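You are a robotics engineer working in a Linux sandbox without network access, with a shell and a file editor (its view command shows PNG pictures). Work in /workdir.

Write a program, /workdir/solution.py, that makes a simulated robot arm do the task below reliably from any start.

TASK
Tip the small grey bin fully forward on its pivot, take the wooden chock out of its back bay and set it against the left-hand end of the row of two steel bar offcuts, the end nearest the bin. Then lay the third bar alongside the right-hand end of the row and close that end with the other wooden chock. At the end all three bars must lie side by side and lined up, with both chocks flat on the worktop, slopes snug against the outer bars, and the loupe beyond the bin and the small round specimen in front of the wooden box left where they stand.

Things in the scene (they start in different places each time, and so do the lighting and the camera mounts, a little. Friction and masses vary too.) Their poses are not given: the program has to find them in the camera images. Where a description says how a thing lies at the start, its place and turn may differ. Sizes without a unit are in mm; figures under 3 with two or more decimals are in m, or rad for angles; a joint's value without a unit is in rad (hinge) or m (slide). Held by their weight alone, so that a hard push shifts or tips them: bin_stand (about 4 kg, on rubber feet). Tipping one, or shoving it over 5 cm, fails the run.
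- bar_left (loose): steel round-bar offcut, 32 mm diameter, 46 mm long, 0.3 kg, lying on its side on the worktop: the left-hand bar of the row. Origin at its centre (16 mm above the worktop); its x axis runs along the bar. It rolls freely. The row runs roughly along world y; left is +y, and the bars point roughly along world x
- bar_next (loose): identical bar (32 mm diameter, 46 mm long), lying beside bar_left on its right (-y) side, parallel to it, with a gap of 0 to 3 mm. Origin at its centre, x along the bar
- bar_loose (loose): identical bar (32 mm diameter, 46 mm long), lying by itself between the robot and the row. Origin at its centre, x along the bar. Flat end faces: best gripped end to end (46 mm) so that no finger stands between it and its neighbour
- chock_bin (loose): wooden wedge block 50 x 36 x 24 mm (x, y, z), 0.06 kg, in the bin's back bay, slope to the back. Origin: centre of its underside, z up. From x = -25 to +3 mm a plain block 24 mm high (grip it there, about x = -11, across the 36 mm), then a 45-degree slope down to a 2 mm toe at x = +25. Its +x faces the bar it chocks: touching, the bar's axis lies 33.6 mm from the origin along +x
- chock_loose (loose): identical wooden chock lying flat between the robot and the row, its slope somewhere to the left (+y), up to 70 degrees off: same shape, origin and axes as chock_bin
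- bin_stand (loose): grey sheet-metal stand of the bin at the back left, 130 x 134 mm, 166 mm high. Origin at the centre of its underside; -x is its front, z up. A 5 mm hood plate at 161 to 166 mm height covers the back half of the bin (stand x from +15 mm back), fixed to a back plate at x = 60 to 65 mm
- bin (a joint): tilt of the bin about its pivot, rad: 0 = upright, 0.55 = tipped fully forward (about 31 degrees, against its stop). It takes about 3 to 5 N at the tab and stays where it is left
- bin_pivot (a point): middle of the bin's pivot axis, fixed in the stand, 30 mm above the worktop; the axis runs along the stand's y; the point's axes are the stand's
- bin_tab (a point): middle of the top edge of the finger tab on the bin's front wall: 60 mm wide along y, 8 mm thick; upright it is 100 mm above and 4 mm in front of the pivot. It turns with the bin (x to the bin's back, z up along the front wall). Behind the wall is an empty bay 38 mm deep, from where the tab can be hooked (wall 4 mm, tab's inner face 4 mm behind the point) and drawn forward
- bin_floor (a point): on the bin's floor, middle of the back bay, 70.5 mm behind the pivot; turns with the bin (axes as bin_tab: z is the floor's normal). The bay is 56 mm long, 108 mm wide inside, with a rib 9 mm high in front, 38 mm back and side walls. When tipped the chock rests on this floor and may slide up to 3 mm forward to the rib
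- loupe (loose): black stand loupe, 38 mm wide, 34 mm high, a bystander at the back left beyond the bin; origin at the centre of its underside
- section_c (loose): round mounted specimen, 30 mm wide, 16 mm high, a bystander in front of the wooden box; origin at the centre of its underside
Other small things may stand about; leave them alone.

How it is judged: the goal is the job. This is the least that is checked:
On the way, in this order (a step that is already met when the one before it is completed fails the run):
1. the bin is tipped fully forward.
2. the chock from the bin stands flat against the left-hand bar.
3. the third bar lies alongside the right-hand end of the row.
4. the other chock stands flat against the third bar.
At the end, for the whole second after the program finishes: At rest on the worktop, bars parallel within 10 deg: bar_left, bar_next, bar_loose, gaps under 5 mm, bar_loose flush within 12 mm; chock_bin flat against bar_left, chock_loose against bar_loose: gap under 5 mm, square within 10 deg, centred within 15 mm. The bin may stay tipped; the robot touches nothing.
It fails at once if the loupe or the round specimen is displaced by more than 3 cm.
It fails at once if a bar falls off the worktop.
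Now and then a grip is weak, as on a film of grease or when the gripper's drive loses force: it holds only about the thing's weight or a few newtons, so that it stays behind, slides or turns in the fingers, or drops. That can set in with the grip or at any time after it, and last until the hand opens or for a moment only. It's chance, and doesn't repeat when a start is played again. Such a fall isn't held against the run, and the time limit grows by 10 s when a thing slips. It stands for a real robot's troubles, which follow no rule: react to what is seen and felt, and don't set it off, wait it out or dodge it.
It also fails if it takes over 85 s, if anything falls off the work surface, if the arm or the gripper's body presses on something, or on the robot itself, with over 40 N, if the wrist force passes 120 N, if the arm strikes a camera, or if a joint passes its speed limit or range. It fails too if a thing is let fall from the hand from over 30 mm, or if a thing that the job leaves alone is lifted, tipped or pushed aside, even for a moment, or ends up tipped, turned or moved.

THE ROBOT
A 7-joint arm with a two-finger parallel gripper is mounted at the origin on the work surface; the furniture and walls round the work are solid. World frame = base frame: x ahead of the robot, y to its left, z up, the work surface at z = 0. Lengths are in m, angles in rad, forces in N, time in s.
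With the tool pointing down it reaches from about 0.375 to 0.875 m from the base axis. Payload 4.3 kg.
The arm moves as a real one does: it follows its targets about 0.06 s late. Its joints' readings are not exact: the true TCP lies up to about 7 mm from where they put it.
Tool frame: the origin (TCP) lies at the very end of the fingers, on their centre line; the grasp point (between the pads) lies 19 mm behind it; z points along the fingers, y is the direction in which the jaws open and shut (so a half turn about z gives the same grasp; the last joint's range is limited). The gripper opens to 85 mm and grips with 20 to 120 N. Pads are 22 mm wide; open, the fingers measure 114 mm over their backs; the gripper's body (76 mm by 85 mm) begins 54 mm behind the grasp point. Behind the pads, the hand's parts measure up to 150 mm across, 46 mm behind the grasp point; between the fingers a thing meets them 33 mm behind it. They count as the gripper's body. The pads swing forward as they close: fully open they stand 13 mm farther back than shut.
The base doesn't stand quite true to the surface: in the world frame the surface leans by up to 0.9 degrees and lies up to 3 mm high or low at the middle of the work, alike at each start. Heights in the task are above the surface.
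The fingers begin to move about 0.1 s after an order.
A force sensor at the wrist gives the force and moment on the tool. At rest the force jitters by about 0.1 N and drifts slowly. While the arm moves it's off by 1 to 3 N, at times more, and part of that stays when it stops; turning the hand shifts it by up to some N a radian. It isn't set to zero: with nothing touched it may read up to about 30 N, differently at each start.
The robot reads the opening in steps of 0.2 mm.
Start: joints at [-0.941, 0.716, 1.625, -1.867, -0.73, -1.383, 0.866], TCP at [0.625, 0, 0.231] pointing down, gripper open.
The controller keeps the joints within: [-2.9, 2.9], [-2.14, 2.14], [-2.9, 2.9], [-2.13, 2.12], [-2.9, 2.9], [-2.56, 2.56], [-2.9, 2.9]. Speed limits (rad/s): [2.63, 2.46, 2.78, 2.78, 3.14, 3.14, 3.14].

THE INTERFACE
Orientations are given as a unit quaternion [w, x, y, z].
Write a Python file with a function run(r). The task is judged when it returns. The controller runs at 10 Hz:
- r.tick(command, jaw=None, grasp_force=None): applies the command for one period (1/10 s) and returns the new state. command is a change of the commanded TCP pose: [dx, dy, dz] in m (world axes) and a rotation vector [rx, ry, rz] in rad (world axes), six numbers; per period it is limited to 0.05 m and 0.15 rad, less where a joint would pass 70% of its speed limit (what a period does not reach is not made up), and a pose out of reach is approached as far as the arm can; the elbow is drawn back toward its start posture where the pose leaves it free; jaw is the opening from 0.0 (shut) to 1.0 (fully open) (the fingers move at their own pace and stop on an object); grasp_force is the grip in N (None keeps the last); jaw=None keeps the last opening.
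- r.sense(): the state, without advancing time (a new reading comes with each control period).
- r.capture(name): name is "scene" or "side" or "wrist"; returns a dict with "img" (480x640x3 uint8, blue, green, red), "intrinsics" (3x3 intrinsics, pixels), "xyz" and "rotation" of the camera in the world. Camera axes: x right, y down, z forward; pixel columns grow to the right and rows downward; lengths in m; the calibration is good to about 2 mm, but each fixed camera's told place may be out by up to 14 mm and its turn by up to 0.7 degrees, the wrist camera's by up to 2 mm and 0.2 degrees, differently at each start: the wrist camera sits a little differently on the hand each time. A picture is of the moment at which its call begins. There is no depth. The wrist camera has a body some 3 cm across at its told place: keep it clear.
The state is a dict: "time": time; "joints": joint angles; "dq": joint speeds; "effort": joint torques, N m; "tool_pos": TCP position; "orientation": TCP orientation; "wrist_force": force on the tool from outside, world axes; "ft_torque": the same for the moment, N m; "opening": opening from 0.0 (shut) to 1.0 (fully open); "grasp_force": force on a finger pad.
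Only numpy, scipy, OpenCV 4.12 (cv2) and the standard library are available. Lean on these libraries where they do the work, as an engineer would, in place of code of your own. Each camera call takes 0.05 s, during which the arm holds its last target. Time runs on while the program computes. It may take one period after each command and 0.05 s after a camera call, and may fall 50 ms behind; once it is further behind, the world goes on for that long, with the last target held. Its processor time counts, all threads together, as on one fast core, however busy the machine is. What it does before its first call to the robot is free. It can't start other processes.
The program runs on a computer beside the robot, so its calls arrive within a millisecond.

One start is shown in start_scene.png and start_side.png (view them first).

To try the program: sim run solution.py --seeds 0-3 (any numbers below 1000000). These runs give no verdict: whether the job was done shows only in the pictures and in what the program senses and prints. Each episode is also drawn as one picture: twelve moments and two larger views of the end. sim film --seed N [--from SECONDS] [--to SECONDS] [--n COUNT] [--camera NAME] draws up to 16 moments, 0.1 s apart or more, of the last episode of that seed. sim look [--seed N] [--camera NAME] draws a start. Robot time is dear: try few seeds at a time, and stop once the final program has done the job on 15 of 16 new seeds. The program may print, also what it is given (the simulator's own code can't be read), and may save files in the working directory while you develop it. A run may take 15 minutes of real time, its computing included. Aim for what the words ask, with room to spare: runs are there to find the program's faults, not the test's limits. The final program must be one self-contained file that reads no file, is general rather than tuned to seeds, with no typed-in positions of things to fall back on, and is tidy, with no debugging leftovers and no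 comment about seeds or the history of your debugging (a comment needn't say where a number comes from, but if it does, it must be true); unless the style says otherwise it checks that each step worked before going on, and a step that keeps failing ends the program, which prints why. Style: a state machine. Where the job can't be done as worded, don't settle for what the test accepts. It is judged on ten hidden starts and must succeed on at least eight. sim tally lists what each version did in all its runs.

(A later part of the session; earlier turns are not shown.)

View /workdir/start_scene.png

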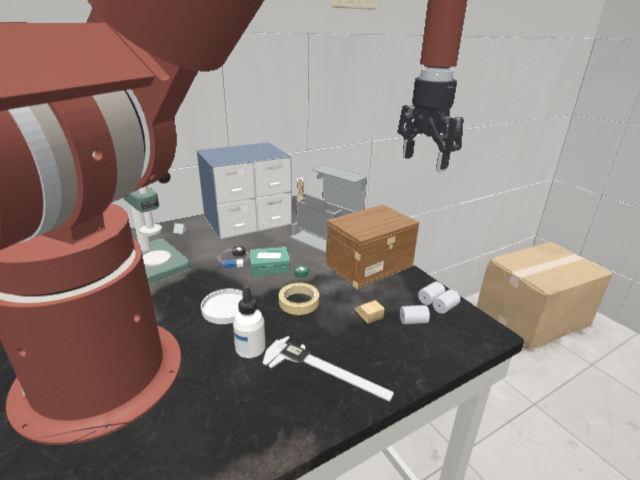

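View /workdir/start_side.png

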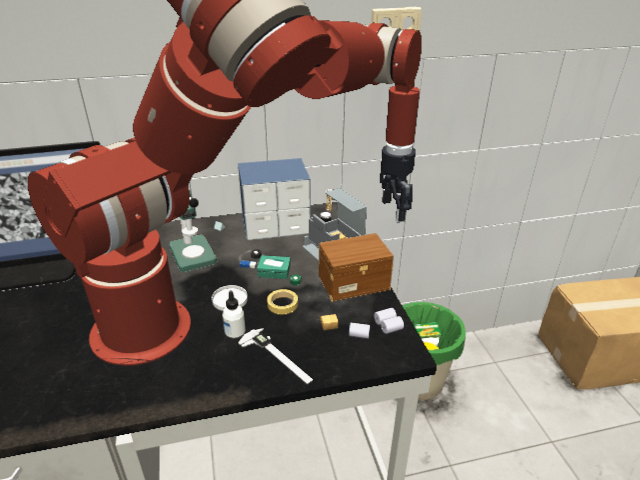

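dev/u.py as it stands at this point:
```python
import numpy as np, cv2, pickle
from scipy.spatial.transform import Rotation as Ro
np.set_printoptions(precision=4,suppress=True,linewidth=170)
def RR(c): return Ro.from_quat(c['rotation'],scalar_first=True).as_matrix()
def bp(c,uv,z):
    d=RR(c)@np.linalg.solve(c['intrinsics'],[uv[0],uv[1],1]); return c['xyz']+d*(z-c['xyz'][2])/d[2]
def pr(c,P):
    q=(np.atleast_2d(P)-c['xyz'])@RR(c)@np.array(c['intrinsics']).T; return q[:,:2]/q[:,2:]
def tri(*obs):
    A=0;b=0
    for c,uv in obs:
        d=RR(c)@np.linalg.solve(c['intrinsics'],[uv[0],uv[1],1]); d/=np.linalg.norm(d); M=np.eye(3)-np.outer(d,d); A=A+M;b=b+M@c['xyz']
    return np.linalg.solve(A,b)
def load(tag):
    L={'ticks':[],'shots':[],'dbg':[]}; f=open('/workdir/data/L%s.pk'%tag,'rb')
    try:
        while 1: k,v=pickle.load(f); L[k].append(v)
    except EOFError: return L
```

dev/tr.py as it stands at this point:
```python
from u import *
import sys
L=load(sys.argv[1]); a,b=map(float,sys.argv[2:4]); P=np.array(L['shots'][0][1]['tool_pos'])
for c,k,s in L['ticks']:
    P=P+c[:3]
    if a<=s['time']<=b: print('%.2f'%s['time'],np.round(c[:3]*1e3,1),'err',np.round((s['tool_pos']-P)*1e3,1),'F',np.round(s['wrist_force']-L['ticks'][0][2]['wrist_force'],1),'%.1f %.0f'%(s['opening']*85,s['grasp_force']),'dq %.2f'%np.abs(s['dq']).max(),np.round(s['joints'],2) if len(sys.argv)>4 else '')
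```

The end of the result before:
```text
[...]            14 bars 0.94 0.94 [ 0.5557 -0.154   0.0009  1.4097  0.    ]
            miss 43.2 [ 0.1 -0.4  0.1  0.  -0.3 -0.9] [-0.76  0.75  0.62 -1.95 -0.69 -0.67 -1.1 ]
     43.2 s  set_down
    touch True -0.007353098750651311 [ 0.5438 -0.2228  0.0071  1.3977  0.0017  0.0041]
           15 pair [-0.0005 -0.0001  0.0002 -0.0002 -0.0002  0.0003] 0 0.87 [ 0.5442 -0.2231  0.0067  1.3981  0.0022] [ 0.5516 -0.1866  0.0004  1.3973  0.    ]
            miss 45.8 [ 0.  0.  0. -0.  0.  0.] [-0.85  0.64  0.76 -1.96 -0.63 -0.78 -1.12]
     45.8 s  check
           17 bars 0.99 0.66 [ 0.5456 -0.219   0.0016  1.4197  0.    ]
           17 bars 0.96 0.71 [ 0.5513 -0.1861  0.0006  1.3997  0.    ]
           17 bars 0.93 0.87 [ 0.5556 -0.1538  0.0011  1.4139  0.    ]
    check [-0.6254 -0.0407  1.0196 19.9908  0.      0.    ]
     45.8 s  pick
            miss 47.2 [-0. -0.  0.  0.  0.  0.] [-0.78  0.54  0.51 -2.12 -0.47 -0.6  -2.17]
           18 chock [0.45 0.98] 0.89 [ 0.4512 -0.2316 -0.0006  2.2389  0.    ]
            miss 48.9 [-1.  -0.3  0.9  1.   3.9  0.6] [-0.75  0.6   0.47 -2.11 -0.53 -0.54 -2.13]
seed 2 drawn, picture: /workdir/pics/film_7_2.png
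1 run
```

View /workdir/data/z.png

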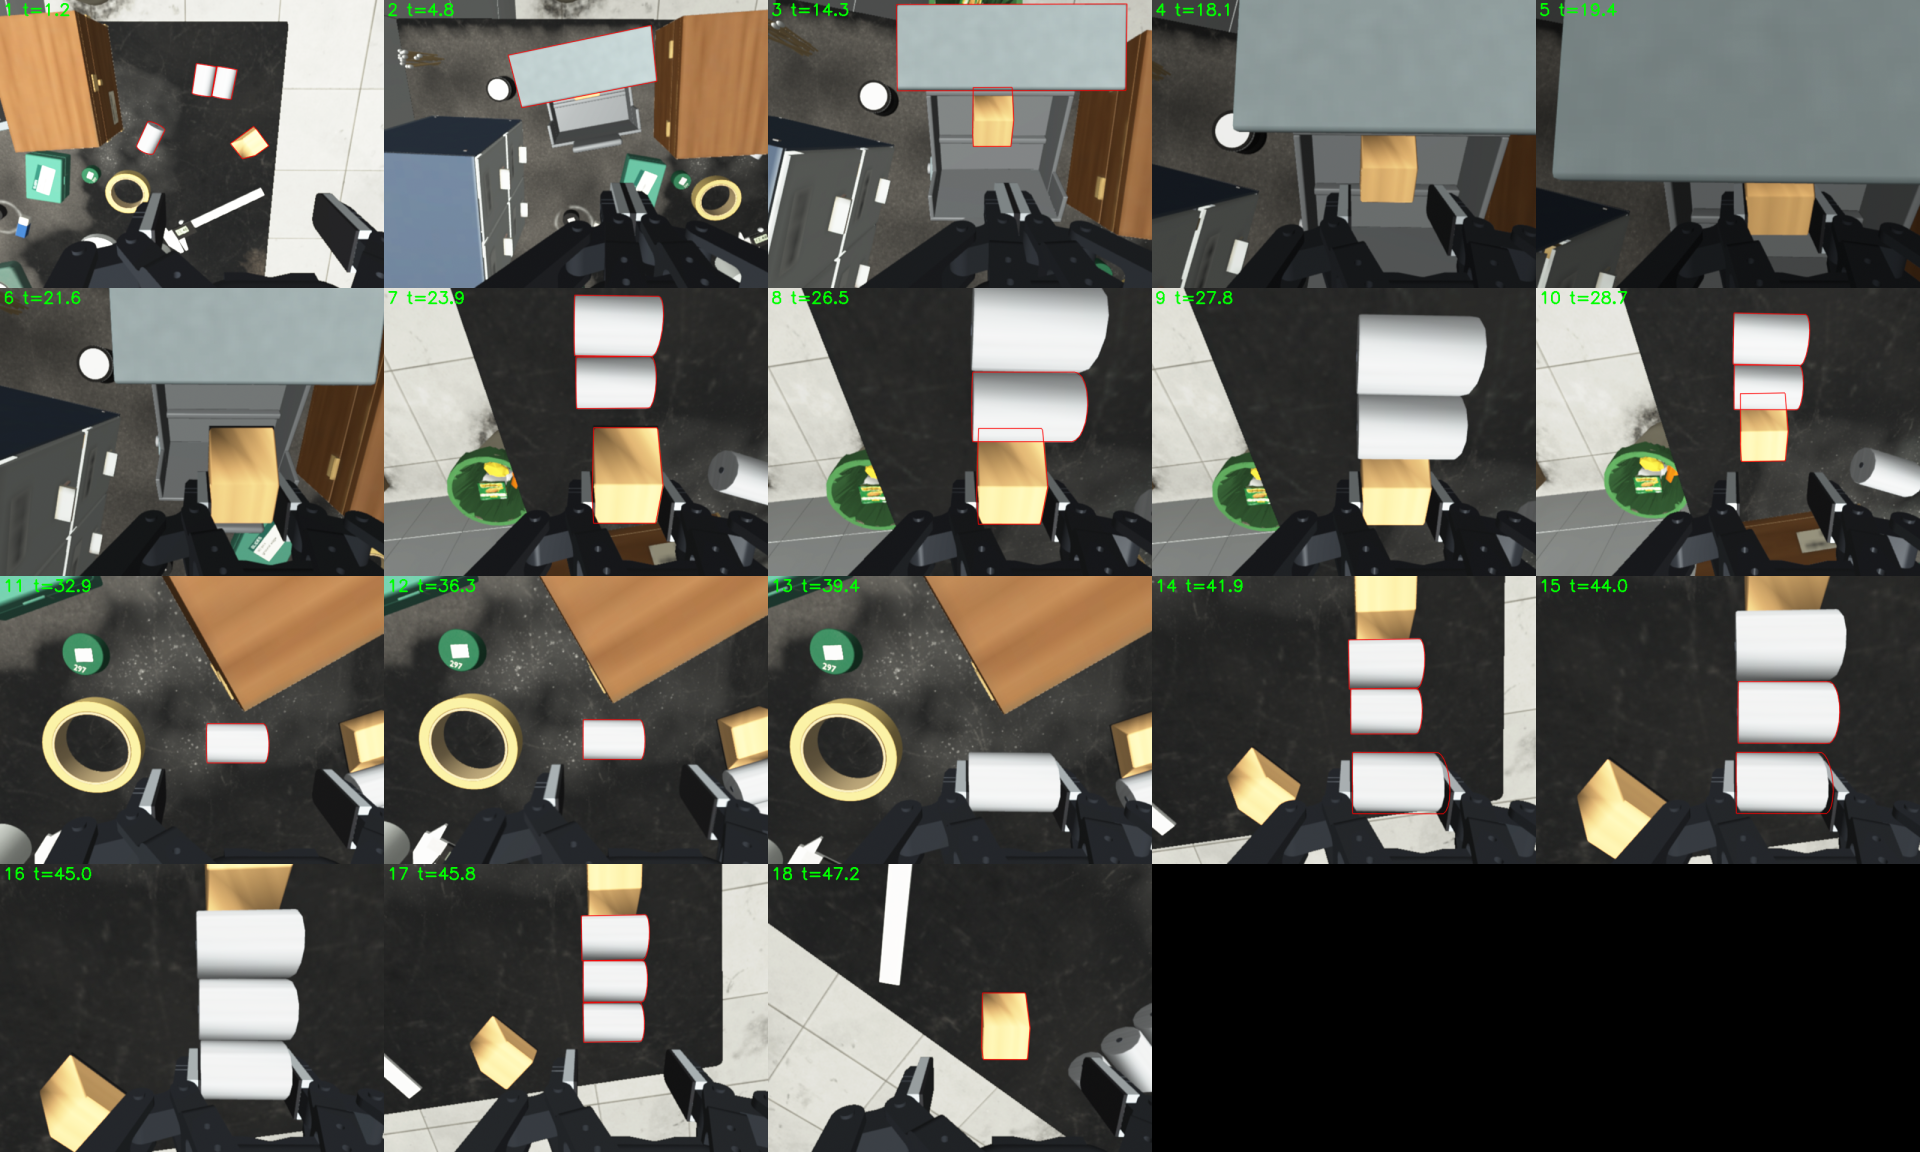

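```bash
cd /workdir/dev; cat > tr.py <<'E'
from u import *
import sys
L=load(sys.argv[1]); A=list(map(float,sys.argv[2:]))
for c,k,s in L['ticks']:
    if any(a<=s['time']<=b for a,b in zip(A[::2],A[1::2])): print('%.2f'%s['time'],'d %5.1f %5.1f %5.1f'%tuple(c[:3]*1e3),' p %6.1f %6.1f %6.1f'%tuple(s['tool_pos']*1e3),' F %5.1f %5.1f %5.1f'%tuple(s['wrist_force']-L['ticks'][0][2]['wrist_force']),' gap %.1f/%.0f %.0fN'%(s['opening']*85,k['jaw']*85,s['grasp_force']),'dq %.2f'%np.abs(s['dq']).max())
E
python3 tr.py 03327 5.5 8.2 18 19.6 25.3 28 34.2 35.3 37.6 39 43.2 45.3 48.5 50
```

```text
5.58 d   1.0   1.0 -12.4  p  511.3  206.4  149.1  F  -0.9   0.1   1.0  gap 0.0/0 0N dq 0.58
5.67 d   0.3   0.3  -3.5  p  511.9  206.7  139.6  F   0.3  -1.2  -0.6  gap 0.0/0 0N dq 0.27
5.78 d   0.0   0.0   0.0  p  510.6  207.8  136.2  F  -0.1  -2.1   0.4  gap 0.0/0 0N dq 0.05
5.88 d   0.0   0.0   0.0  p  510.6  211.2  137.2  F  -0.1  -1.4   0.6  gap 0.0/0 0N dq 0.07
5.97 d   0.0   0.0   0.0  p  510.9  212.6  137.6  F  -0.4  -0.8   0.4  gap 0.0/0 0N dq 0.01
6.08 d   0.0   0.0   0.0  p  511.1  212.4  137.6  F  -0.3  -1.0   0.6  gap 0.0/0 0N dq 0.00
6.17 d   0.0   0.0   0.0  p  511.2  212.4  137.6  F  -0.4  -0.7   0.7  gap 0.0/0 0N dq 0.01
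6.28 d  -0.1  -3.0  -0.5  p  511.5  210.9  137.3  F  -0.3  -1.2   0.3  gap 0.0/0 0N dq 0.08
6.38 d   0.0   0.0   0.0  p  511.7  206.6  136.7  F  -0.4  -0.7   0.1  gap 0.0/0 0N dq 0.07
6.47 d   0.0   0.0   0.0  p  511.8  205.1  136.8  F  -0.4  -0.5   0.5  gap 0.0/0 0N dq 0.01
6.58 d   0.0   0.0   0.0  p  511.9  205.1  136.8  F  -0.4  -0.9   0.2  gap 0.0/0 0N dq 0.00
6.67 d   0.0   0.0   0.0  p  511.9  205.1  136.8  F  -0.4  -0.7   0.3  gap 0.0/0 0N dq 0.00
6.78 d  -0.7   3.9   0.3  p  511.7  206.0  136.9  F  -0.0  -0.9   0.1  gap 0.0/0 0N dq 0.03
6.88 d  -0.1   0.3   0.0  p  510.8  209.7  137.5  F  -0.1  -1.0   1.4  gap 0.0/0 0N dq 0.04
6.97 d   0.0   0.0   0.0  p  510.0  211.9  137.7  F  -0.6  -0.9   0.3  gap 0.0/0 0N dq 0.01
7.08 d   0.0   0.0   0.0  p  509.9  212.0  137.7  F  -0.2  -0.9   0.4  gap 0.0/0 0N dq 0.00
7.17 d   0.0   0.0   0.0  p  509.9  212.0  137.7  F  -0.2  -0.8   0.4  gap 0.0/0 0N dq 0.00
7.28 d   1.1  -2.6  -0.6  p  510.0  212.3  137.7  F  -0.3  -1.3   1.0  gap 0.0/0 0N dq 0.01
7.38 d   0.0   0.0   0.0  p  509.8  212.6  137.2  F  -0.5  -0.8   0.5  gap 0.0/0 0N dq 0.01
7.47 d   0.0   0.0   0.0  p  509.6  212.6  136.8  F  -0.5  -1.0   0.4  gap 0.0/0 0N dq 0.01
7.58 d   0.0   0.0   0.0  p  509.6  212.0  136.4  F  -0.1  -0.9   0.5  gap 0.0/0 0N dq 0.01
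7.67 d   0.0   0.0   0.0  p  509.8  210.9  136.3  F  -0.2  -1.2   0.4  gap 0.0/0 0N dq 0.01
7.78 d   0.0   0.0   0.0  p  510.1  210.0  136.2  F  -0.3  -0.7   0.2  gap 0.0/0 0N dq 0.01
7.88 d   0.0   0.0   0.0  p  510.3  209.6  136.2  F  -0.5  -1.0   0.3  gap 0.0/0 0N dq 0.00
7.97 d   0.0   0.0   0.0  p  510.3  209.5  136.2  F  -0.4  -0.9   0.5  gap 0.0/0 0N dq 0.00
8.07 d   0.0   0.0   0.0  p  510.3  209.5  136.2  F  -0.4  -0.9   0.5  gap 0.0/0 0N dq 0.00
8.18 d   0.1  -0.0  -3.0  p  510.5  208.3  135.5  F  -0.5  -1.1   0.8  gap 0.0/0 0N dq 0.12
18.02 d   0.0   0.0   0.0  p  525.4  212.0   87.5  F  -0.4  -0.8   0.3  gap 47.1/47 0N dq 0.00
18.18 d   1.1   0.2  -2.2  p  525.6  212.1   87.6  F  -0.2  -1.2   0.6  gap 47.1/47 0N dq 0.01
18.27 d   2.2   0.4  -4.5  p  527.4  213.2   86.4  F  -0.1  -0.5   1.1  gap 47.1/47 0N dq 0.09
18.38 d   2.2   0.4  -4.5  p  530.8  213.6   81.9  F  -0.0  -1.0   1.0  gap 47.1/47 0N dq 0.16
18.48 d   2.2   0.4  -4.5  p  532.6  212.6   74.9  F   0.2  -0.4   0.3  gap 47.1/47 0N dq 0.16
18.57 d   2.2   0.4  -4.5  p  534.0  212.8   68.5  F  -0.2  -0.2  -0.5  gap 47.1/47 0N dq 0.12
18.68 d   2.2   0.4  -4.5  p  536.1  213.4   64.0  F  -0.3  -1.2   0.6  gap 47.1/47 0N dq 0.10
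18.77 d   1.4   0.3  -2.9  p  538.5  213.8   60.6  F   0.1   0.0   0.4  gap 47.1/47 0N dq 0.07
18.88 d   0.2   0.0  -0.4  p  539.7  213.9   58.6  F  -0.2  -0.8   0.1  gap 47.1/47 0N dq 0.02
18.98 d   0.0  -0.0  -0.0  p  539.7  213.9   58.5  F  -0.1  -0.6   1.1  gap 47.1/47 0N dq 0.00
19.07 d   0.0   0.0   0.0  p  539.7  213.9   58.5  F  -0.3  -0.7   1.2  gap 47.1/0 0N dq 0.00
19.18 d   0.0   0.0   0.0  p  539.7  213.9   58.5  F   1.3  -0.3   4.4  gap 35.1/0 44N dq 0.01
19.27 d   0.0   0.0   0.0  p  539.9  214.1   58.9  F  -0.4  -1.1  -0.1  gap 35.1/0 42N dq 0.01
19.38 d   0.0   0.0   0.0  p  540.1  214.3   59.3  F  -0.3  -0.7  -0.4  gap 35.1/0 42N dq 0.01
19.52 d  -3.1  -0.6   5.1  p  540.8  214.9   61.1  F  -0.5  -1.6  -0.9  gap 35.7/0 14N dq 0.08
25.32 d   0.0   0.0   0.0  p  568.4  -94.4   14.3  F  -0.5  -0.9  -0.5  gap 35.7/0 13N dq 0.07
25.43 d   0.0  -0.0  -0.6  p  567.9  -94.6   14.3  F  -0.7  -1.0  -0.2  gap 35.7/0 13N dq 0.07
25.52 d   0.0   0.0  -1.2  p  567.5  -94.6   13.4  F  -0.7  -1.0   0.3  gap 35.7/0 13N dq 0.08
25.62 d   0.0   0.0  -1.2  p  566.5  -94.6   11.5  F  -0.7  -0.7  -0.0  gap 35.7/0 13N dq 0.07
25.73 d   0.0   0.0  -1.2  p  565.4  -94.5    9.6  F  -0.8  -1.1   0.1  gap 35.7/0 13N dq 0.07
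25.82 d   0.0   0.0  -1.2  p  565.1  -94.4    8.2  F  -0.9  -1.0  -0.1  gap 35.7/0 13N dq 0.06
25.93 d   0.0   0.0  -1.2  p  566.0  -94.2    7.1  F  -0.1  -1.0  -0.1  gap 35.7/0 13N dq 0.06
26.02 d   0.0   0.0  -1.2  p  566.4  -94.3    6.1  F  -0.5  -1.0   0.1  gap 35.7/0 13N dq 0.06
26.12 d   0.0   0.0  -1.2  p  566.6  -94.3    5.0  F  -0.7  -1.2  -0.0  gap 35.7/0 13N dq 0.06
26.23 d   0.0   0.0  -1.2  p  566.7  -94.3    3.8  F  -0.8  -0.8   0.4  gap 35.7/0 13N dq 0.05
26.32 d   0.0   0.0  -1.2  p  566.8  -94.2    2.6  F  -2.3  -0.7  21.3  gap 35.7/0 19N dq 0.05
26.43 d   0.0   0.0   0.2  p  567.7  -94.3    2.4  F  -2.3  -0.6  36.1  gap 36.1/0 18N dq 0.04
26.57 d  -0.3  -0.9   0.0  p  568.1  -94.2    2.6  F   0.0   0.2  21.0  gap 36.1/0 11N dq 0.03
26.68 d  -0.6  -1.9   0.1  p  568.1  -95.3    2.7  F  -0.6   0.2  15.5  gap 35.9/0 10N dq 0.06
26.77 d  -0.6  -1.9   0.1  p  568.3  -97.1    2.9  F  -0.4  -0.3  10.3  gap 35.7/0 12N dq 0.07
26.88 d  -0.6  -1.9   0.1  p  568.2  -99.1    2.9  F  -0.3  -0.2  11.2  gap 35.7/0 13N dq 0.06
26.98 d  -0.6  -1.7   0.1  p  567.4 -101.0    2.9  F  -0.8  -0.6   9.7  gap 35.7/0 13N dq 0.06
27.07 d  -0.2  -0.6   0.0  p  566.9 -102.5    2.9  F  -0.4  -0.3   9.2  gap 35.7/0 13N dq 0.04
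27.18 d  -0.0   0.0  -0.0  p  566.8 -103.0    2.9  F  -0.4  -0.4   9.8  gap 35.7/0 13N dq 0.02
27.27 d  -0.0  -0.3  -0.1  p  566.8 -102.9    2.9  F  -0.3  -1.1  10.0  gap 35.7/0 14N dq 0.03
27.38 d  -0.1  -0.6  -0.1  p  566.8 -103.1    2.9  F  -0.8   0.1  12.0  gap 35.7/0 14N dq 0.02
27.48 d  -0.1  -0.6  -0.1  p  566.8 -103.5    2.8  F  -0.5   0.2  14.8  gap 35.7/0 16N dq 0.02
27.57 d  -0.1  -0.5  -0.1  p  566.9 -104.1    2.8  F  -0.6   0.0  17.3  gap 35.7/0 17N dq 0.02
27.68 d  -0.0  -0.0  -0.0  p  566.9 -104.5    2.8  F  -0.4   0.0  17.5  gap 35.7/0 15N dq 0.02
27.77 d   0.0   0.0  -0.0  p  566.9 -104.6    2.8  F  -0.3  -0.4  16.8  gap 35.7/0 13N dq 0.02
27.93 d   0.0   0.0   0.0  p  566.9 -104.6    2.8  F  -0.1  -0.3  15.9  gap 35.7/43 13N dq 0.02
34.23 d   0.0   0.0   0.0  p  460.6  -64.5   37.1  F  -0.3  -0.6   0.3  gap 57.1/57 0N dq 0.01
34.33 d   0.0   0.0   0.0  p  460.6  -64.4   37.1  F  -0.3  -0.7   0.2  gap 57.1/57 0N dq 0.00
34.42 d   0.0   0.0   0.0  p  460.6  -64.3   37.1  F  -0.5  -0.9   0.5  gap 57.1/57 0N dq 0.00
34.52 d   0.1  -0.0  -3.5  p  460.4  -64.4   36.8  F  -0.2  -0.7   0.6  gap 57.1/57 0N dq 0.03
34.62 d   0.1  -0.1  -7.0  p  461.0  -63.9   32.9  F  -0.6  -0.4   0.9  gap 57.1/57 0N dq 0.17
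34.73 d   0.1  -0.1  -7.0  p  460.9  -63.0   23.9  F  -0.0  -0.9   0.5  gap 57.1/57 0N dq 0.23
34.83 d   0.1  -0.1  -7.0  p  457.5  -63.7   13.8  F  -0.3  -0.8   0.3  gap 57.1/57 0N dq 0.21
34.92 d   0.1  -0.1  -7.0  p  456.3  -64.5    5.8  F  -0.9  -0.7   0.2  gap 57.1/57 0N dq 0.17
35.02 d   0.1  -0.0  -3.8  p  457.9  -64.7    0.2  F  -0.7  -0.7  -0.3  gap 57.1/57 0N dq 0.10
35.12 d   0.0  -0.0  -0.1  p  458.8  -64.7   -1.6  F -12.0   2.0  41.9  gap 57.1/57 21N dq 0.01
35.23 d   0.0   0.0   5.0  p  459.9  -64.9   -0.4  F   0.5  -0.7   0.1  gap 57.1/57 0N dq 0.07
37.67 d  -0.0  -0.0  -3.5  p  461.4  -63.3   37.9  F  -0.8  -0.8   0.8  gap 57.1/57 0N dq 0.06
37.77 d  -0.1  -0.1  -7.0  p  463.4  -62.9   34.0  F   0.4  -0.7   0.7  gap 57.1/57 0N dq 0.19
37.88 d  -0.1  -0.1  -7.0  p  462.7  -64.0   25.2  F  -0.7  -1.2   1.7  gap 57.1/57 0N dq 0.23
37.98 d  -0.1  -0.1  -7.0  p  459.1  -65.2   15.4  F  -0.5  -0.5   1.5  gap 57.1/57 0N dq 0.21
38.08 d  -0.1  -0.1  -7.0  p  457.7  -64.8    7.2  F  -0.2  -1.0   0.7  gap 57.1/57 0N dq 0.17
38.17 d  -0.0  -0.0  -3.6  p  457.8  -63.6    1.3  F  -0.0  -0.4  -0.3  gap 57.1/57 0N dq 0.09
38.27 d  -0.0  -0.0  -0.0  p  457.7  -63.4   -0.6  F  -0.8  -0.8   0.2  gap 57.1/57 0N dq 0.02
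38.38 d  -0.0  -0.0  -0.0  p  458.1  -63.6   -0.2  F  -0.3  -0.8   0.5  gap 57.1/57 0N dq 0.02
38.48 d   0.0   0.0   0.0  p  458.8  -63.7    0.7  F  -0.4  -0.7   0.0  gap 57.1/0 0N dq 0.02
38.58 d   0.0   0.0   0.0  p  459.4  -63.8    1.5  F  -3.3   0.6  11.5  gap 45.3/0 39N dq 0.02
38.67 d   0.0   0.0   0.0  p  459.6  -63.8    1.7  F  -0.5  -0.8  -3.0  gap 45.3/0 41N dq 0.00
38.77 d   0.0   0.0   0.0  p  459.6  -63.8    1.7  F  -0.4  -0.7  -2.9  gap 45.3/0 41N dq 0.00
38.88 d   0.0   0.0   7.5  p  460.0  -64.0    3.2  F   0.1  -0.8  -4.1  gap 45.3/0 41N dq 0.11
38.98 d   0.0   0.0  13.0  p  457.7  -65.3   11.8  F  -0.4  -1.8  -4.9  gap 45.3/0 41N dq 0.37
43.27 d  -0.0  -0.0  -0.6  p  545.5 -226.4    9.8  F  -0.4  -0.5  -3.1  gap 45.3/0 41N dq 0.04
43.38 d   0.0   0.0  -1.2  p  545.7 -226.8    9.6  F  -0.1  -0.7  -3.2  gap 45.3/0 41N dq 0.05
43.48 d   0.0   0.0  -1.2  p  545.1 -227.0    8.1  F   0.2  -0.7  -2.9  gap 45.3/0 41N dq 0.05
43.58 d   0.0   0.0  -1.2  p  544.2 -226.7    5.9  F  -0.5  -1.0  -2.8  gap 45.3/0 41N dq 0.05
43.67 d   0.0   0.0  -1.2  p  543.5 -226.5    4.0  F  -0.5  -0.4  -3.0  gap 45.3/0 41N dq 0.05
43.77 d   0.0   0.0  -1.2  p  543.2 -226.4    2.7  F  -0.4  -0.6  -2.7  gap 45.3/0 41N dq 0.05
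43.88 d   0.0   0.0  -1.2  p  543.6 -226.7    2.3  F -14.8   7.3  65.8  gap 45.3/0 49N dq 0.04
43.98 d   0.0   0.0   0.9  p  544.2 -226.9    2.4  F -10.6   1.0  40.3  gap 45.3/0 47N dq 0.03
44.12 d   0.2   1.0   0.0  p  544.4 -226.8    2.5  F  -6.4  -4.9  28.1  gap 45.3/0 45N dq 0.04
44.23 d   0.1   0.9   0.0  p  544.9 -226.2    2.5  F  -3.1  -4.1  17.6  gap 45.3/0 44N dq 0.03
44.33 d   0.0   0.0  -0.0  p  545.5 -225.1    2.5  F  -1.6  -2.6  10.1  gap 45.3/0 43N dq 0.03
44.42 d   0.1   0.3  -0.0  p  545.7 -224.4    2.5  F  -1.4  -2.1   6.6  gap 45.3/0 43N dq 0.02
44.52 d   0.1   0.6  -0.0  p  545.9 -224.1    2.6  F  -1.1  -2.7   5.8  gap 45.3/0 42N dq 0.03
44.62 d   0.1   0.6  -0.0  p  546.0 -223.6    2.5  F  -1.4  -2.4   6.2  gap 45.3/0 42N dq 0.02
44.73 d   0.1   0.5  -0.0  p  546.3 -222.9    2.5  F  -1.2  -2.3   6.3  gap 45.3/0 42N dq 0.02
44.83 d   0.0   0.0  -0.0  p  546.4 -222.5    2.5  F  -1.3  -2.1   5.2  gap 45.3/0 42N dq 0.01
44.92 d   0.0   0.0   0.0  p  546.5 -222.3    2.5  F  -3.6  -2.2  12.0  gap 45.3/0 43N dq 0.01
45.08 d   0.0   0.0   0.0  p  546.6 -222.4    2.5  F  -5.7  -0.7  15.9  gap 45.3/53 44N dq 0.01
45.17 d   0.0   0.0   0.0  p  546.7 -222.2    2.3  F  -0.5  -0.8   0.5  gap 52.9/53 0N dq 0.02
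45.27 d  -0.0   0.0   8.0  p  545.9 -222.1    3.0  F  -0.8  -0.9  -0.2  gap 52.9/53 0N dq 0.14
48.53 d   0.0   0.0   0.0  p  458.0 -238.4   40.4  F  -0.5  -0.8   0.3  gap 47.1/47 0N dq 0.01
48.63 d   0.0   0.0   0.0  p  457.8 -238.8   40.4  F  -0.5  -0.4   0.2  gap 47.1/47 0N dq 0.01
48.73 d   0.0   0.0   0.0  p  457.6 -239.2   40.4  F  -0.7  -0.6   0.4  gap 47.1/47 0N dq 0.01
48.83 d   0.0   0.0   0.0  p  457.5 -239.4   40.4  F  -0.5  -0.8   0.2  gap 47.1/47 0N dq 0.00
48.93 d   0.0   0.0   0.0  p  457.6 -239.3   40.4  F  -0.5  -0.4   0.0  gap 47.1/47 0N dq 0.00
49.03 d  -0.1   0.1  -3.5  p  457.5 -239.1   40.1  F  -0.6  -0.5   1.0  gap 47.1/47 0N dq 0.04
49.13 d  -0.2   0.1  -7.0  p  457.8 -238.7   36.4  F  -0.5   0.2   1.2  gap 47.1/47 0N dq 0.18
49.23 d  -0.2   0.1  -7.0  p  457.3 -239.7   27.6  F  -0.2  -0.9   0.8  gap 47.1/47 0N dq 0.21
49.33 d  -0.2   0.1  -7.0  p  454.3 -239.4   17.6  F  -0.2  -0.8   0.1  gap 47.1/47 0N dq 0.20
49.43 d  -0.2   0.1  -7.0  p  453.8 -237.6    9.3  F   0.2  -0.6   0.2  gap 47.1/47 0N dq 0.15
49.53 d  -0.1   0.1  -4.1  p  454.2 -236.4    3.3  F   0.2  -0.9   0.4  gap 47.1/47 0N dq 0.09
49.63 d  -0.0   0.0  -0.4  p  454.1 -236.7    1.6  F -16.0  31.9 141.1  gap 47.1/47 70N dq 0.02
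```

```bash
cd /workdir/dev; python3 - <<'E'
from u import *
L=load('03327'); P=np.array(L['shots'][0][1]['tool_pos']); z=0
for c,k,s in L['ticks']:
    P=P+c[:3]; z=z+1 if np.abs(c).max()<1e-6 else 0
    if z in(4,7): print('%.1f'%s['time'],z,np.round((s['tool_pos']-P)*1e3,1))
E
python3 tr.py 03327 1 4.8 19.4 24
```

```text
4.4 4 [ 0.1 -1.2 -0.1]
4.7 7 [ 0.5 -1.2  0.2]
6.1 4 [0.5 1.8 0.8]
6.7 4 [ 1.4 -2.5  0.4]
7.7 4 [-1.   1.7  0.2]
8.0 7 [-0.5  0.3  0.2]
12.1 4 [ 0.2  3.6 -0.2]
12.8 4 [ 0.8 -1.6  0.6]
13.1 7 [ 0.3 -0.4  0.5]
13.8 4 [-1.9  2.1 -0.9]
14.1 7 [-1.2  0.  -0.7]
15.5 4 [ 2.4 -0.   2.8]
15.8 7 [2.  1.1 2.7]
16.5 4 [0.4 0.6 0.6]
16.8 7 [0.1 0.4 0.5]
17.7 4 [-1.  -0.4  0.1]
18.0 7 [-0.   0.1  0.7]
19.3 4 [ 0.7 -0.2 -0.1]
20.8 4 [-4.7  1.4 -2. ]
21.1 7 [-0.  -0.7  0.6]
24.8 4 [1.4 0.2 1.1]
25.1 7 [ 1.5 -0.1  1.2]
28.0 4 [3.3 0.5 0.9]
33.2 4 [ 0.5 -0.2  0.5]
34.1 4 [ 0.9 -0.5  1.9]
34.4 7 [1.1 0.2 1.8]
36.4 4 [0.7 0.1 0.3]
36.7 7 [0.7 0.1 0.3]
37.4 4 [1.6 0.7 1.6]
38.7 4 [0.1 0.4 0.4]
40.8 4 [0.1 1.2 0.2]
41.1 7 [ 0.2 -0.   0.2]
41.8 4 [ 0.4 -0.4  1. ]
42.9 4 [2.1 0.9 0.8]
43.2 7 [ 0.7 -0.3  1.1]
45.2 4 [1.5 0.2 0.6]
47.5 4 [1.  0.4 0.4]
48.4 4 [2.1 0.2 2. ]
48.7 7 [ 1.6 -0.8  2. ]
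1.00 d  -9.4 -11.6   4.3  p  506.0 -149.8  288.1  F  -0.6  -0.8   1.5  gap 85.1/85 0N dq 0.56
1.10 d  -4.4  -5.4   2.0  p  499.0 -159.5  291.4  F  -0.5  -1.5   1.0  gap 85.1/85 0N dq 0.26
1.20 d   0.0   0.0   0.0  p  495.9 -162.8  292.2  F  -1.1  -1.4   0.1  gap 85.1/85 0N dq 0.01
1.43 d   0.1   8.0  -0.4  p  496.2 -157.2  290.9  F   0.1  -2.0  -0.1  gap 85.1/0 0N dq 0.14
1.52 d   0.2  16.0  -0.9  p  493.7 -148.2  288.4  F   0.0  -2.0  -0.9  gap 72.9/0 0N dq 0.24
1.62 d   0.3  24.0  -1.3  p  494.4 -127.7  286.8  F   0.3  -2.0  -0.7  gap 58.8/0 0N dq 0.33
1.73 d   0.2  13.0  -0.7  p  494.4 -104.5  286.2  F  -0.2  -0.6  -0.6  gap 43.7/0 0N dq 0.26
1.82 d   0.2  13.0  -0.7  p  495.3  -90.8  286.7  F   0.2  -0.8  -0.5  gap 28.0/0 0N dq 0.19
1.93 d   0.2  13.0  -0.7  p  497.1  -78.0  287.0  F  -1.4  -1.2   0.8  gap 12.2/0 0N dq 0.20
2.02 d   0.2  13.0  -0.7  p  497.2  -65.5  285.9  F  -0.7  -0.2   0.2  gap 0.2/0 0N dq 0.25
2.12 d   0.2  13.0  -0.7  p  496.6  -53.8  284.5  F  -0.6  -0.8   0.1  gap 0.0/0 0N dq 0.30
2.23 d   0.2  13.0  -0.7  p  496.6  -41.6  283.7  F  -0.5  -0.2  -0.1  gap 0.0/0 0N dq 0.28
2.33 d   0.2  13.0  -0.7  p  497.0  -28.6  283.3  F  -0.2  -0.8  -0.1  gap 0.0/0 0N dq 0.24
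2.42 d   0.2  13.0  -0.7  p  497.3  -15.2  282.7  F  -0.7   0.1   0.9  gap 0.0/0 0N dq 0.27
2.52 d   0.2  13.0  -0.7  p  497.4   -2.0  281.8  F  -0.5  -1.4   0.8  gap 0.0/0 0N dq 0.29
2.62 d   0.2  13.0  -0.7  p  497.4   11.0  280.7  F  -0.4  -1.4   0.6  gap 0.0/0 0N dq 0.32
2.73 d   0.2  13.0  -0.7  p  497.1   24.0  279.6  F   0.4  -0.2  -0.4  gap 0.0/0 0N dq 0.34
2.83 d   0.2  13.0  -0.7  p  496.4   36.7  278.2  F  -1.5  -1.2  -0.6  gap 0.0/0 0N dq 0.36
2.92 d   0.2  13.0  -0.7  p  495.3   49.1  276.6  F  -0.7  -0.1   0.2  gap 0.0/0 0N dq 0.38
3.02 d   0.2  13.0  -0.7  p  493.5   61.7  274.8  F  -0.2  -1.4   0.2  gap 0.0/0 0N dq 0.40
3.12 d   0.2  13.0  -0.7  p  492.4   74.9  273.8  F  -0.5  -1.1   0.3  gap 0.0/0 0N dq 0.41
3.23 d   0.2  13.0  -0.7  p  493.2   88.0  273.5  F  -0.1  -1.9   0.2  gap 0.0/0 0N dq 0.42
3.33 d   0.2  13.0  -0.7  p  494.1  101.5  273.1  F   0.0  -1.7   0.6  gap 0.0/0 0N dq 0.43
3.42 d   0.2  13.0  -0.7  p  494.8  115.4  272.2  F  -0.8  -1.2   0.6  gap 0.0/0 0N dq 0.43
3.52 d   0.2  13.0  -0.7  p  495.2  128.8  271.5  F   0.2  -0.7   0.8  gap 0.0/0 0N dq 0.44
3.62 d   0.2  13.0  -0.7  p  495.2  141.5  270.7  F  -0.6  -2.1   0.3  gap 0.0/0 0N dq 0.44
3.73 d   0.3  21.0  -1.2  p  495.4  156.3  270.0  F  -1.0  -2.4   1.1  gap 0.0/0 0N dq 0.62
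3.83 d   0.3  18.8  -1.0  p  495.9  176.1  268.9  F  -0.3  -0.7   0.9  gap 0.0/0 0N dq 0.68
3.92 d   0.2  10.8  -0.6  p  495.8  194.7  267.8  F   0.1   0.6   1.1  gap 0.0/0 0N dq 0.44
4.03 d   0.0   1.9  -0.1  p  495.5  204.4  267.3  F  -0.1  -0.2  -0.2  gap 0.0/0 0N dq 0.09
4.12 d   0.0   0.0   0.0  p  496.4  203.4  267.8  F  -0.7  -1.2   0.5  gap 0.0/0 0N dq 0.05
4.22 d   0.0   0.0   0.0  p  497.9  200.1  268.2  F  -0.3  -0.8   0.3  gap 0.0/0 0N dq 0.06
4.33 d   0.0   0.0   0.0  p  499.4  198.7  269.1  F   0.1  -1.1   0.2  gap 0.0/0 0N dq 0.02
4.42 d   0.0   0.0   0.0  p  500.1  198.8  269.9  F  -0.5  -0.9   0.6  gap 0.0/0 0N dq 0.01
4.53 d   0.0   0.0   0.0  p  500.4  198.9  270.2  F  -0.2  -0.7   0.5  gap 0.0/0 0N dq 0.00
4.62 d   0.0   0.0   0.0  p  500.5  198.8  270.2  F  -0.1  -0.8   0.4  gap 0.0/0 0N dq 0.00
4.72 d   0.0   0.0   0.0  p  500.5  198.8  270.2  F  -0.1  -0.9   0.6  gap 0.0/0 0N dq 0.00
19.52 d  -3.1  -0.6   5.1  p  540.8  214.9   61.1  F  -0.5  -1.6  -0.9  gap 35.7/0 14N dq 0.08
19.62 d  -6.2  -1.2  10.2  p  538.6  216.3   67.6  F   0.9  -1.2  -1.5  gap 35.7/0 13N dq 0.25
19.73 d  -6.2  -1.2  10.2  p  529.1  214.5   78.4  F  -0.7  -1.8  -0.0  gap 35.7/0 13N dq 0.34
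19.82 d  -6.2  -1.2  10.2  p  521.7  212.5   91.7  F  -0.4  -1.0   0.2  gap 35.7/0 13N dq 0.32
19.93 d  -6.2  -1.2  10.2  p  516.1  211.5  103.5  F  -1.3  -0.6  -0.5  gap 35.7/0 13N dq 0.34
20.02 d  -5.9  -1.2  10.3  p  509.5  209.9  113.0  F  -0.5  -0.9   0.5  gap 35.7/0 13N dq 0.43
20.12 d  -4.9  -1.3  10.8  p  496.7  203.1  119.2  F  -0.8  -1.6  -0.9  gap 35.7/0 13N dq 1.33
20.23 d  -4.1  -1.3  11.1  p  483.6  198.7  127.5  F  -1.1  -1.2  -2.1  gap 35.7/0 13N dq 2.08
20.32 d  -2.5  -0.8   7.1  p  486.5  205.9  144.1  F   0.2  -1.8   1.3  gap 35.7/0 13N dq 1.37
20.43 d  -0.7  -0.2   1.9  p  498.7  212.4  155.3  F   1.2  -0.1   1.6  gap 35.7/0 13N dq 0.32
20.52 d   0.0   0.0   0.0  p  499.8  208.0  154.2  F  -0.1  -0.4  -0.7  gap 35.7/0 13N dq 0.18
20.62 d   0.0   0.0   0.0  p  492.1  201.8  148.6  F  -1.1  -0.9  -0.8  gap 35.7/0 13N dq 0.19
20.73 d   0.0   0.0   0.0  p  487.1  202.6  144.5  F  -0.5  -0.6  -0.8  gap 35.7/0 13N dq 0.22
20.82 d   0.0   0.0   0.0  p  488.7  205.5  144.2  F  -1.2  -0.6  -0.0  gap 35.7/0 13N dq 0.16
20.93 d   0.0   0.0   0.0  p  492.5  205.8  145.8  F  -0.2  -0.6   0.4  gap 35.7/0 13N dq 0.12
21.02 d   0.0   0.0   0.0  p  493.8  204.2  146.8  F  -0.0  -0.3   0.3  gap 35.7/0 13N dq 0.10
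21.12 d   0.0   0.0   0.0  p  493.4  203.4  146.8  F  -0.4  -0.9  -0.1  gap 35.7/0 13N dq 0.11
21.23 d   0.0   0.0   0.0  p  493.2  203.7  146.6  F  -0.9  -0.7  -0.1  gap 35.7/0 13N dq 0.10
21.32 d   0.0   0.0   0.0  p  493.4  204.2  146.6  F  -0.4  -0.6  -0.1  gap 35.7/0 13N dq 0.08
21.43 d   0.0   0.0   0.0  p  493.6  204.2  146.6  F  -0.4  -0.7  -0.2  gap 35.7/0 13N dq 0.07
21.52 d   0.0   0.0   0.0  p  493.6  204.1  146.6  F  -0.4  -0.8  -0.3  gap 35.7/0 13N dq 0.07
21.68 d   1.2  -5.1   0.1  p  493.9  203.3  146.6  F  -0.8  -1.0   0.1  gap 35.7/0 13N dq 0.22
21.77 d   2.4 -10.3   0.1  p  494.3  197.7  146.6  F  -1.0  -0.6   0.0  gap 35.7/0 13N dq 0.40
21.88 d   3.6 -15.4   0.2  p  495.4  184.7  147.0  F   0.4  -2.4   1.0  gap 35.7/0 13N dq 0.57
21.98 d   4.4 -19.3   0.2  p  500.0  167.5  147.7  F  -0.2  -2.0   0.1  gap 35.7/0 13N dq 0.69
22.07 d   4.4 -19.3   0.2  p  505.5  147.2  148.0  F   0.6  -1.2   1.2  gap 35.7/0 13N dq 0.70
22.18 d   4.4 -19.3   0.2  p  510.5  126.9  147.9  F   0.0  -1.1   1.3  gap 35.7/0 13N dq 0.71
22.27 d   4.4 -19.3   0.2  p  514.9  105.2  148.1  F  -1.1  -2.5   0.6  gap 35.7/0 13N dq 0.72
22.38 d   4.4 -19.3   0.2  p  519.2   85.2  148.4  F   0.8  -1.7   0.7  gap 35.7/0 13N dq 0.73
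22.48 d   4.4 -19.3   0.2  p  523.7   66.5  148.7  F  -0.4  -0.5  -0.1  gap 35.7/0 13N dq 0.74
22.57 d   4.4 -19.3   0.2  p  528.2   47.5  148.9  F   0.6  -2.0  -0.1  gap 35.7/0 13N dq 0.75
22.68 d   4.4 -19.3   0.2  p  532.6   28.2  149.2  F  -0.2  -1.1  -0.5  gap 35.7/0 13N dq 0.74
22.77 d   4.4 -19.3   0.2  p  536.9    8.9  149.4  F  -1.5  -1.4   0.6  gap 35.7/0 13N dq 0.74
22.88 d   4.4 -19.3   0.2  p  541.4  -10.5  149.6  F  -1.3  -0.4  -0.3  gap 35.7/0 13N dq 0.74
22.98 d   4.4 -19.3   0.2  p  545.8  -29.9  149.8  F  -1.3  -2.0  -1.7  gap 35.7/0 13N dq 0.74
23.07 d   4.4 -19.3   0.2  p  550.1  -49.1  150.0  F  -1.1  -0.7  -1.3  gap 35.7/0 13N dq 0.74
23.18 d   4.4 -19.3   0.2  p  553.9  -68.3  150.2  F   0.1  -0.8  -0.3  gap 35.7/0 13N dq 0.75
23.27 d   3.8 -16.4  -4.2  p  556.4  -86.9  149.5  F  -0.7  -1.0  -0.4  gap 35.7/0 13N dq 0.69
23.38 d   0.3  -1.3 -27.9  p  564.7 -100.9  141.9  F  -0.4  -1.2   2.8  gap 35.7/0 13N dq 0.62
23.48 d   0.0   0.0 -29.1  p  570.1 -102.9  115.5  F   1.1  -0.5   1.1  gap 35.7/0 13N dq 0.67
23.57 d   0.0   0.0 -21.1  p  564.1  -97.2   82.6  F   0.2  -0.8  -0.4  gap 35.7/0 13N dq 0.45
23.68 d   0.0   0.0 -13.1  p  559.8  -93.9   59.8  F  -0.4  -0.1  -1.1  gap 35.7/0 13N dq 0.34
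23.77 d   0.0   0.0  -4.2  p  560.2  -94.4   49.7  F   0.1  -0.5  -0.8  gap 35.7/0 13N dq 0.26
23.88 d   0.0   0.0   0.0  p  561.8  -95.4   49.0  F  -0.5  -1.3  -0.4  gap 35.7/0 13N dq 0.22
```

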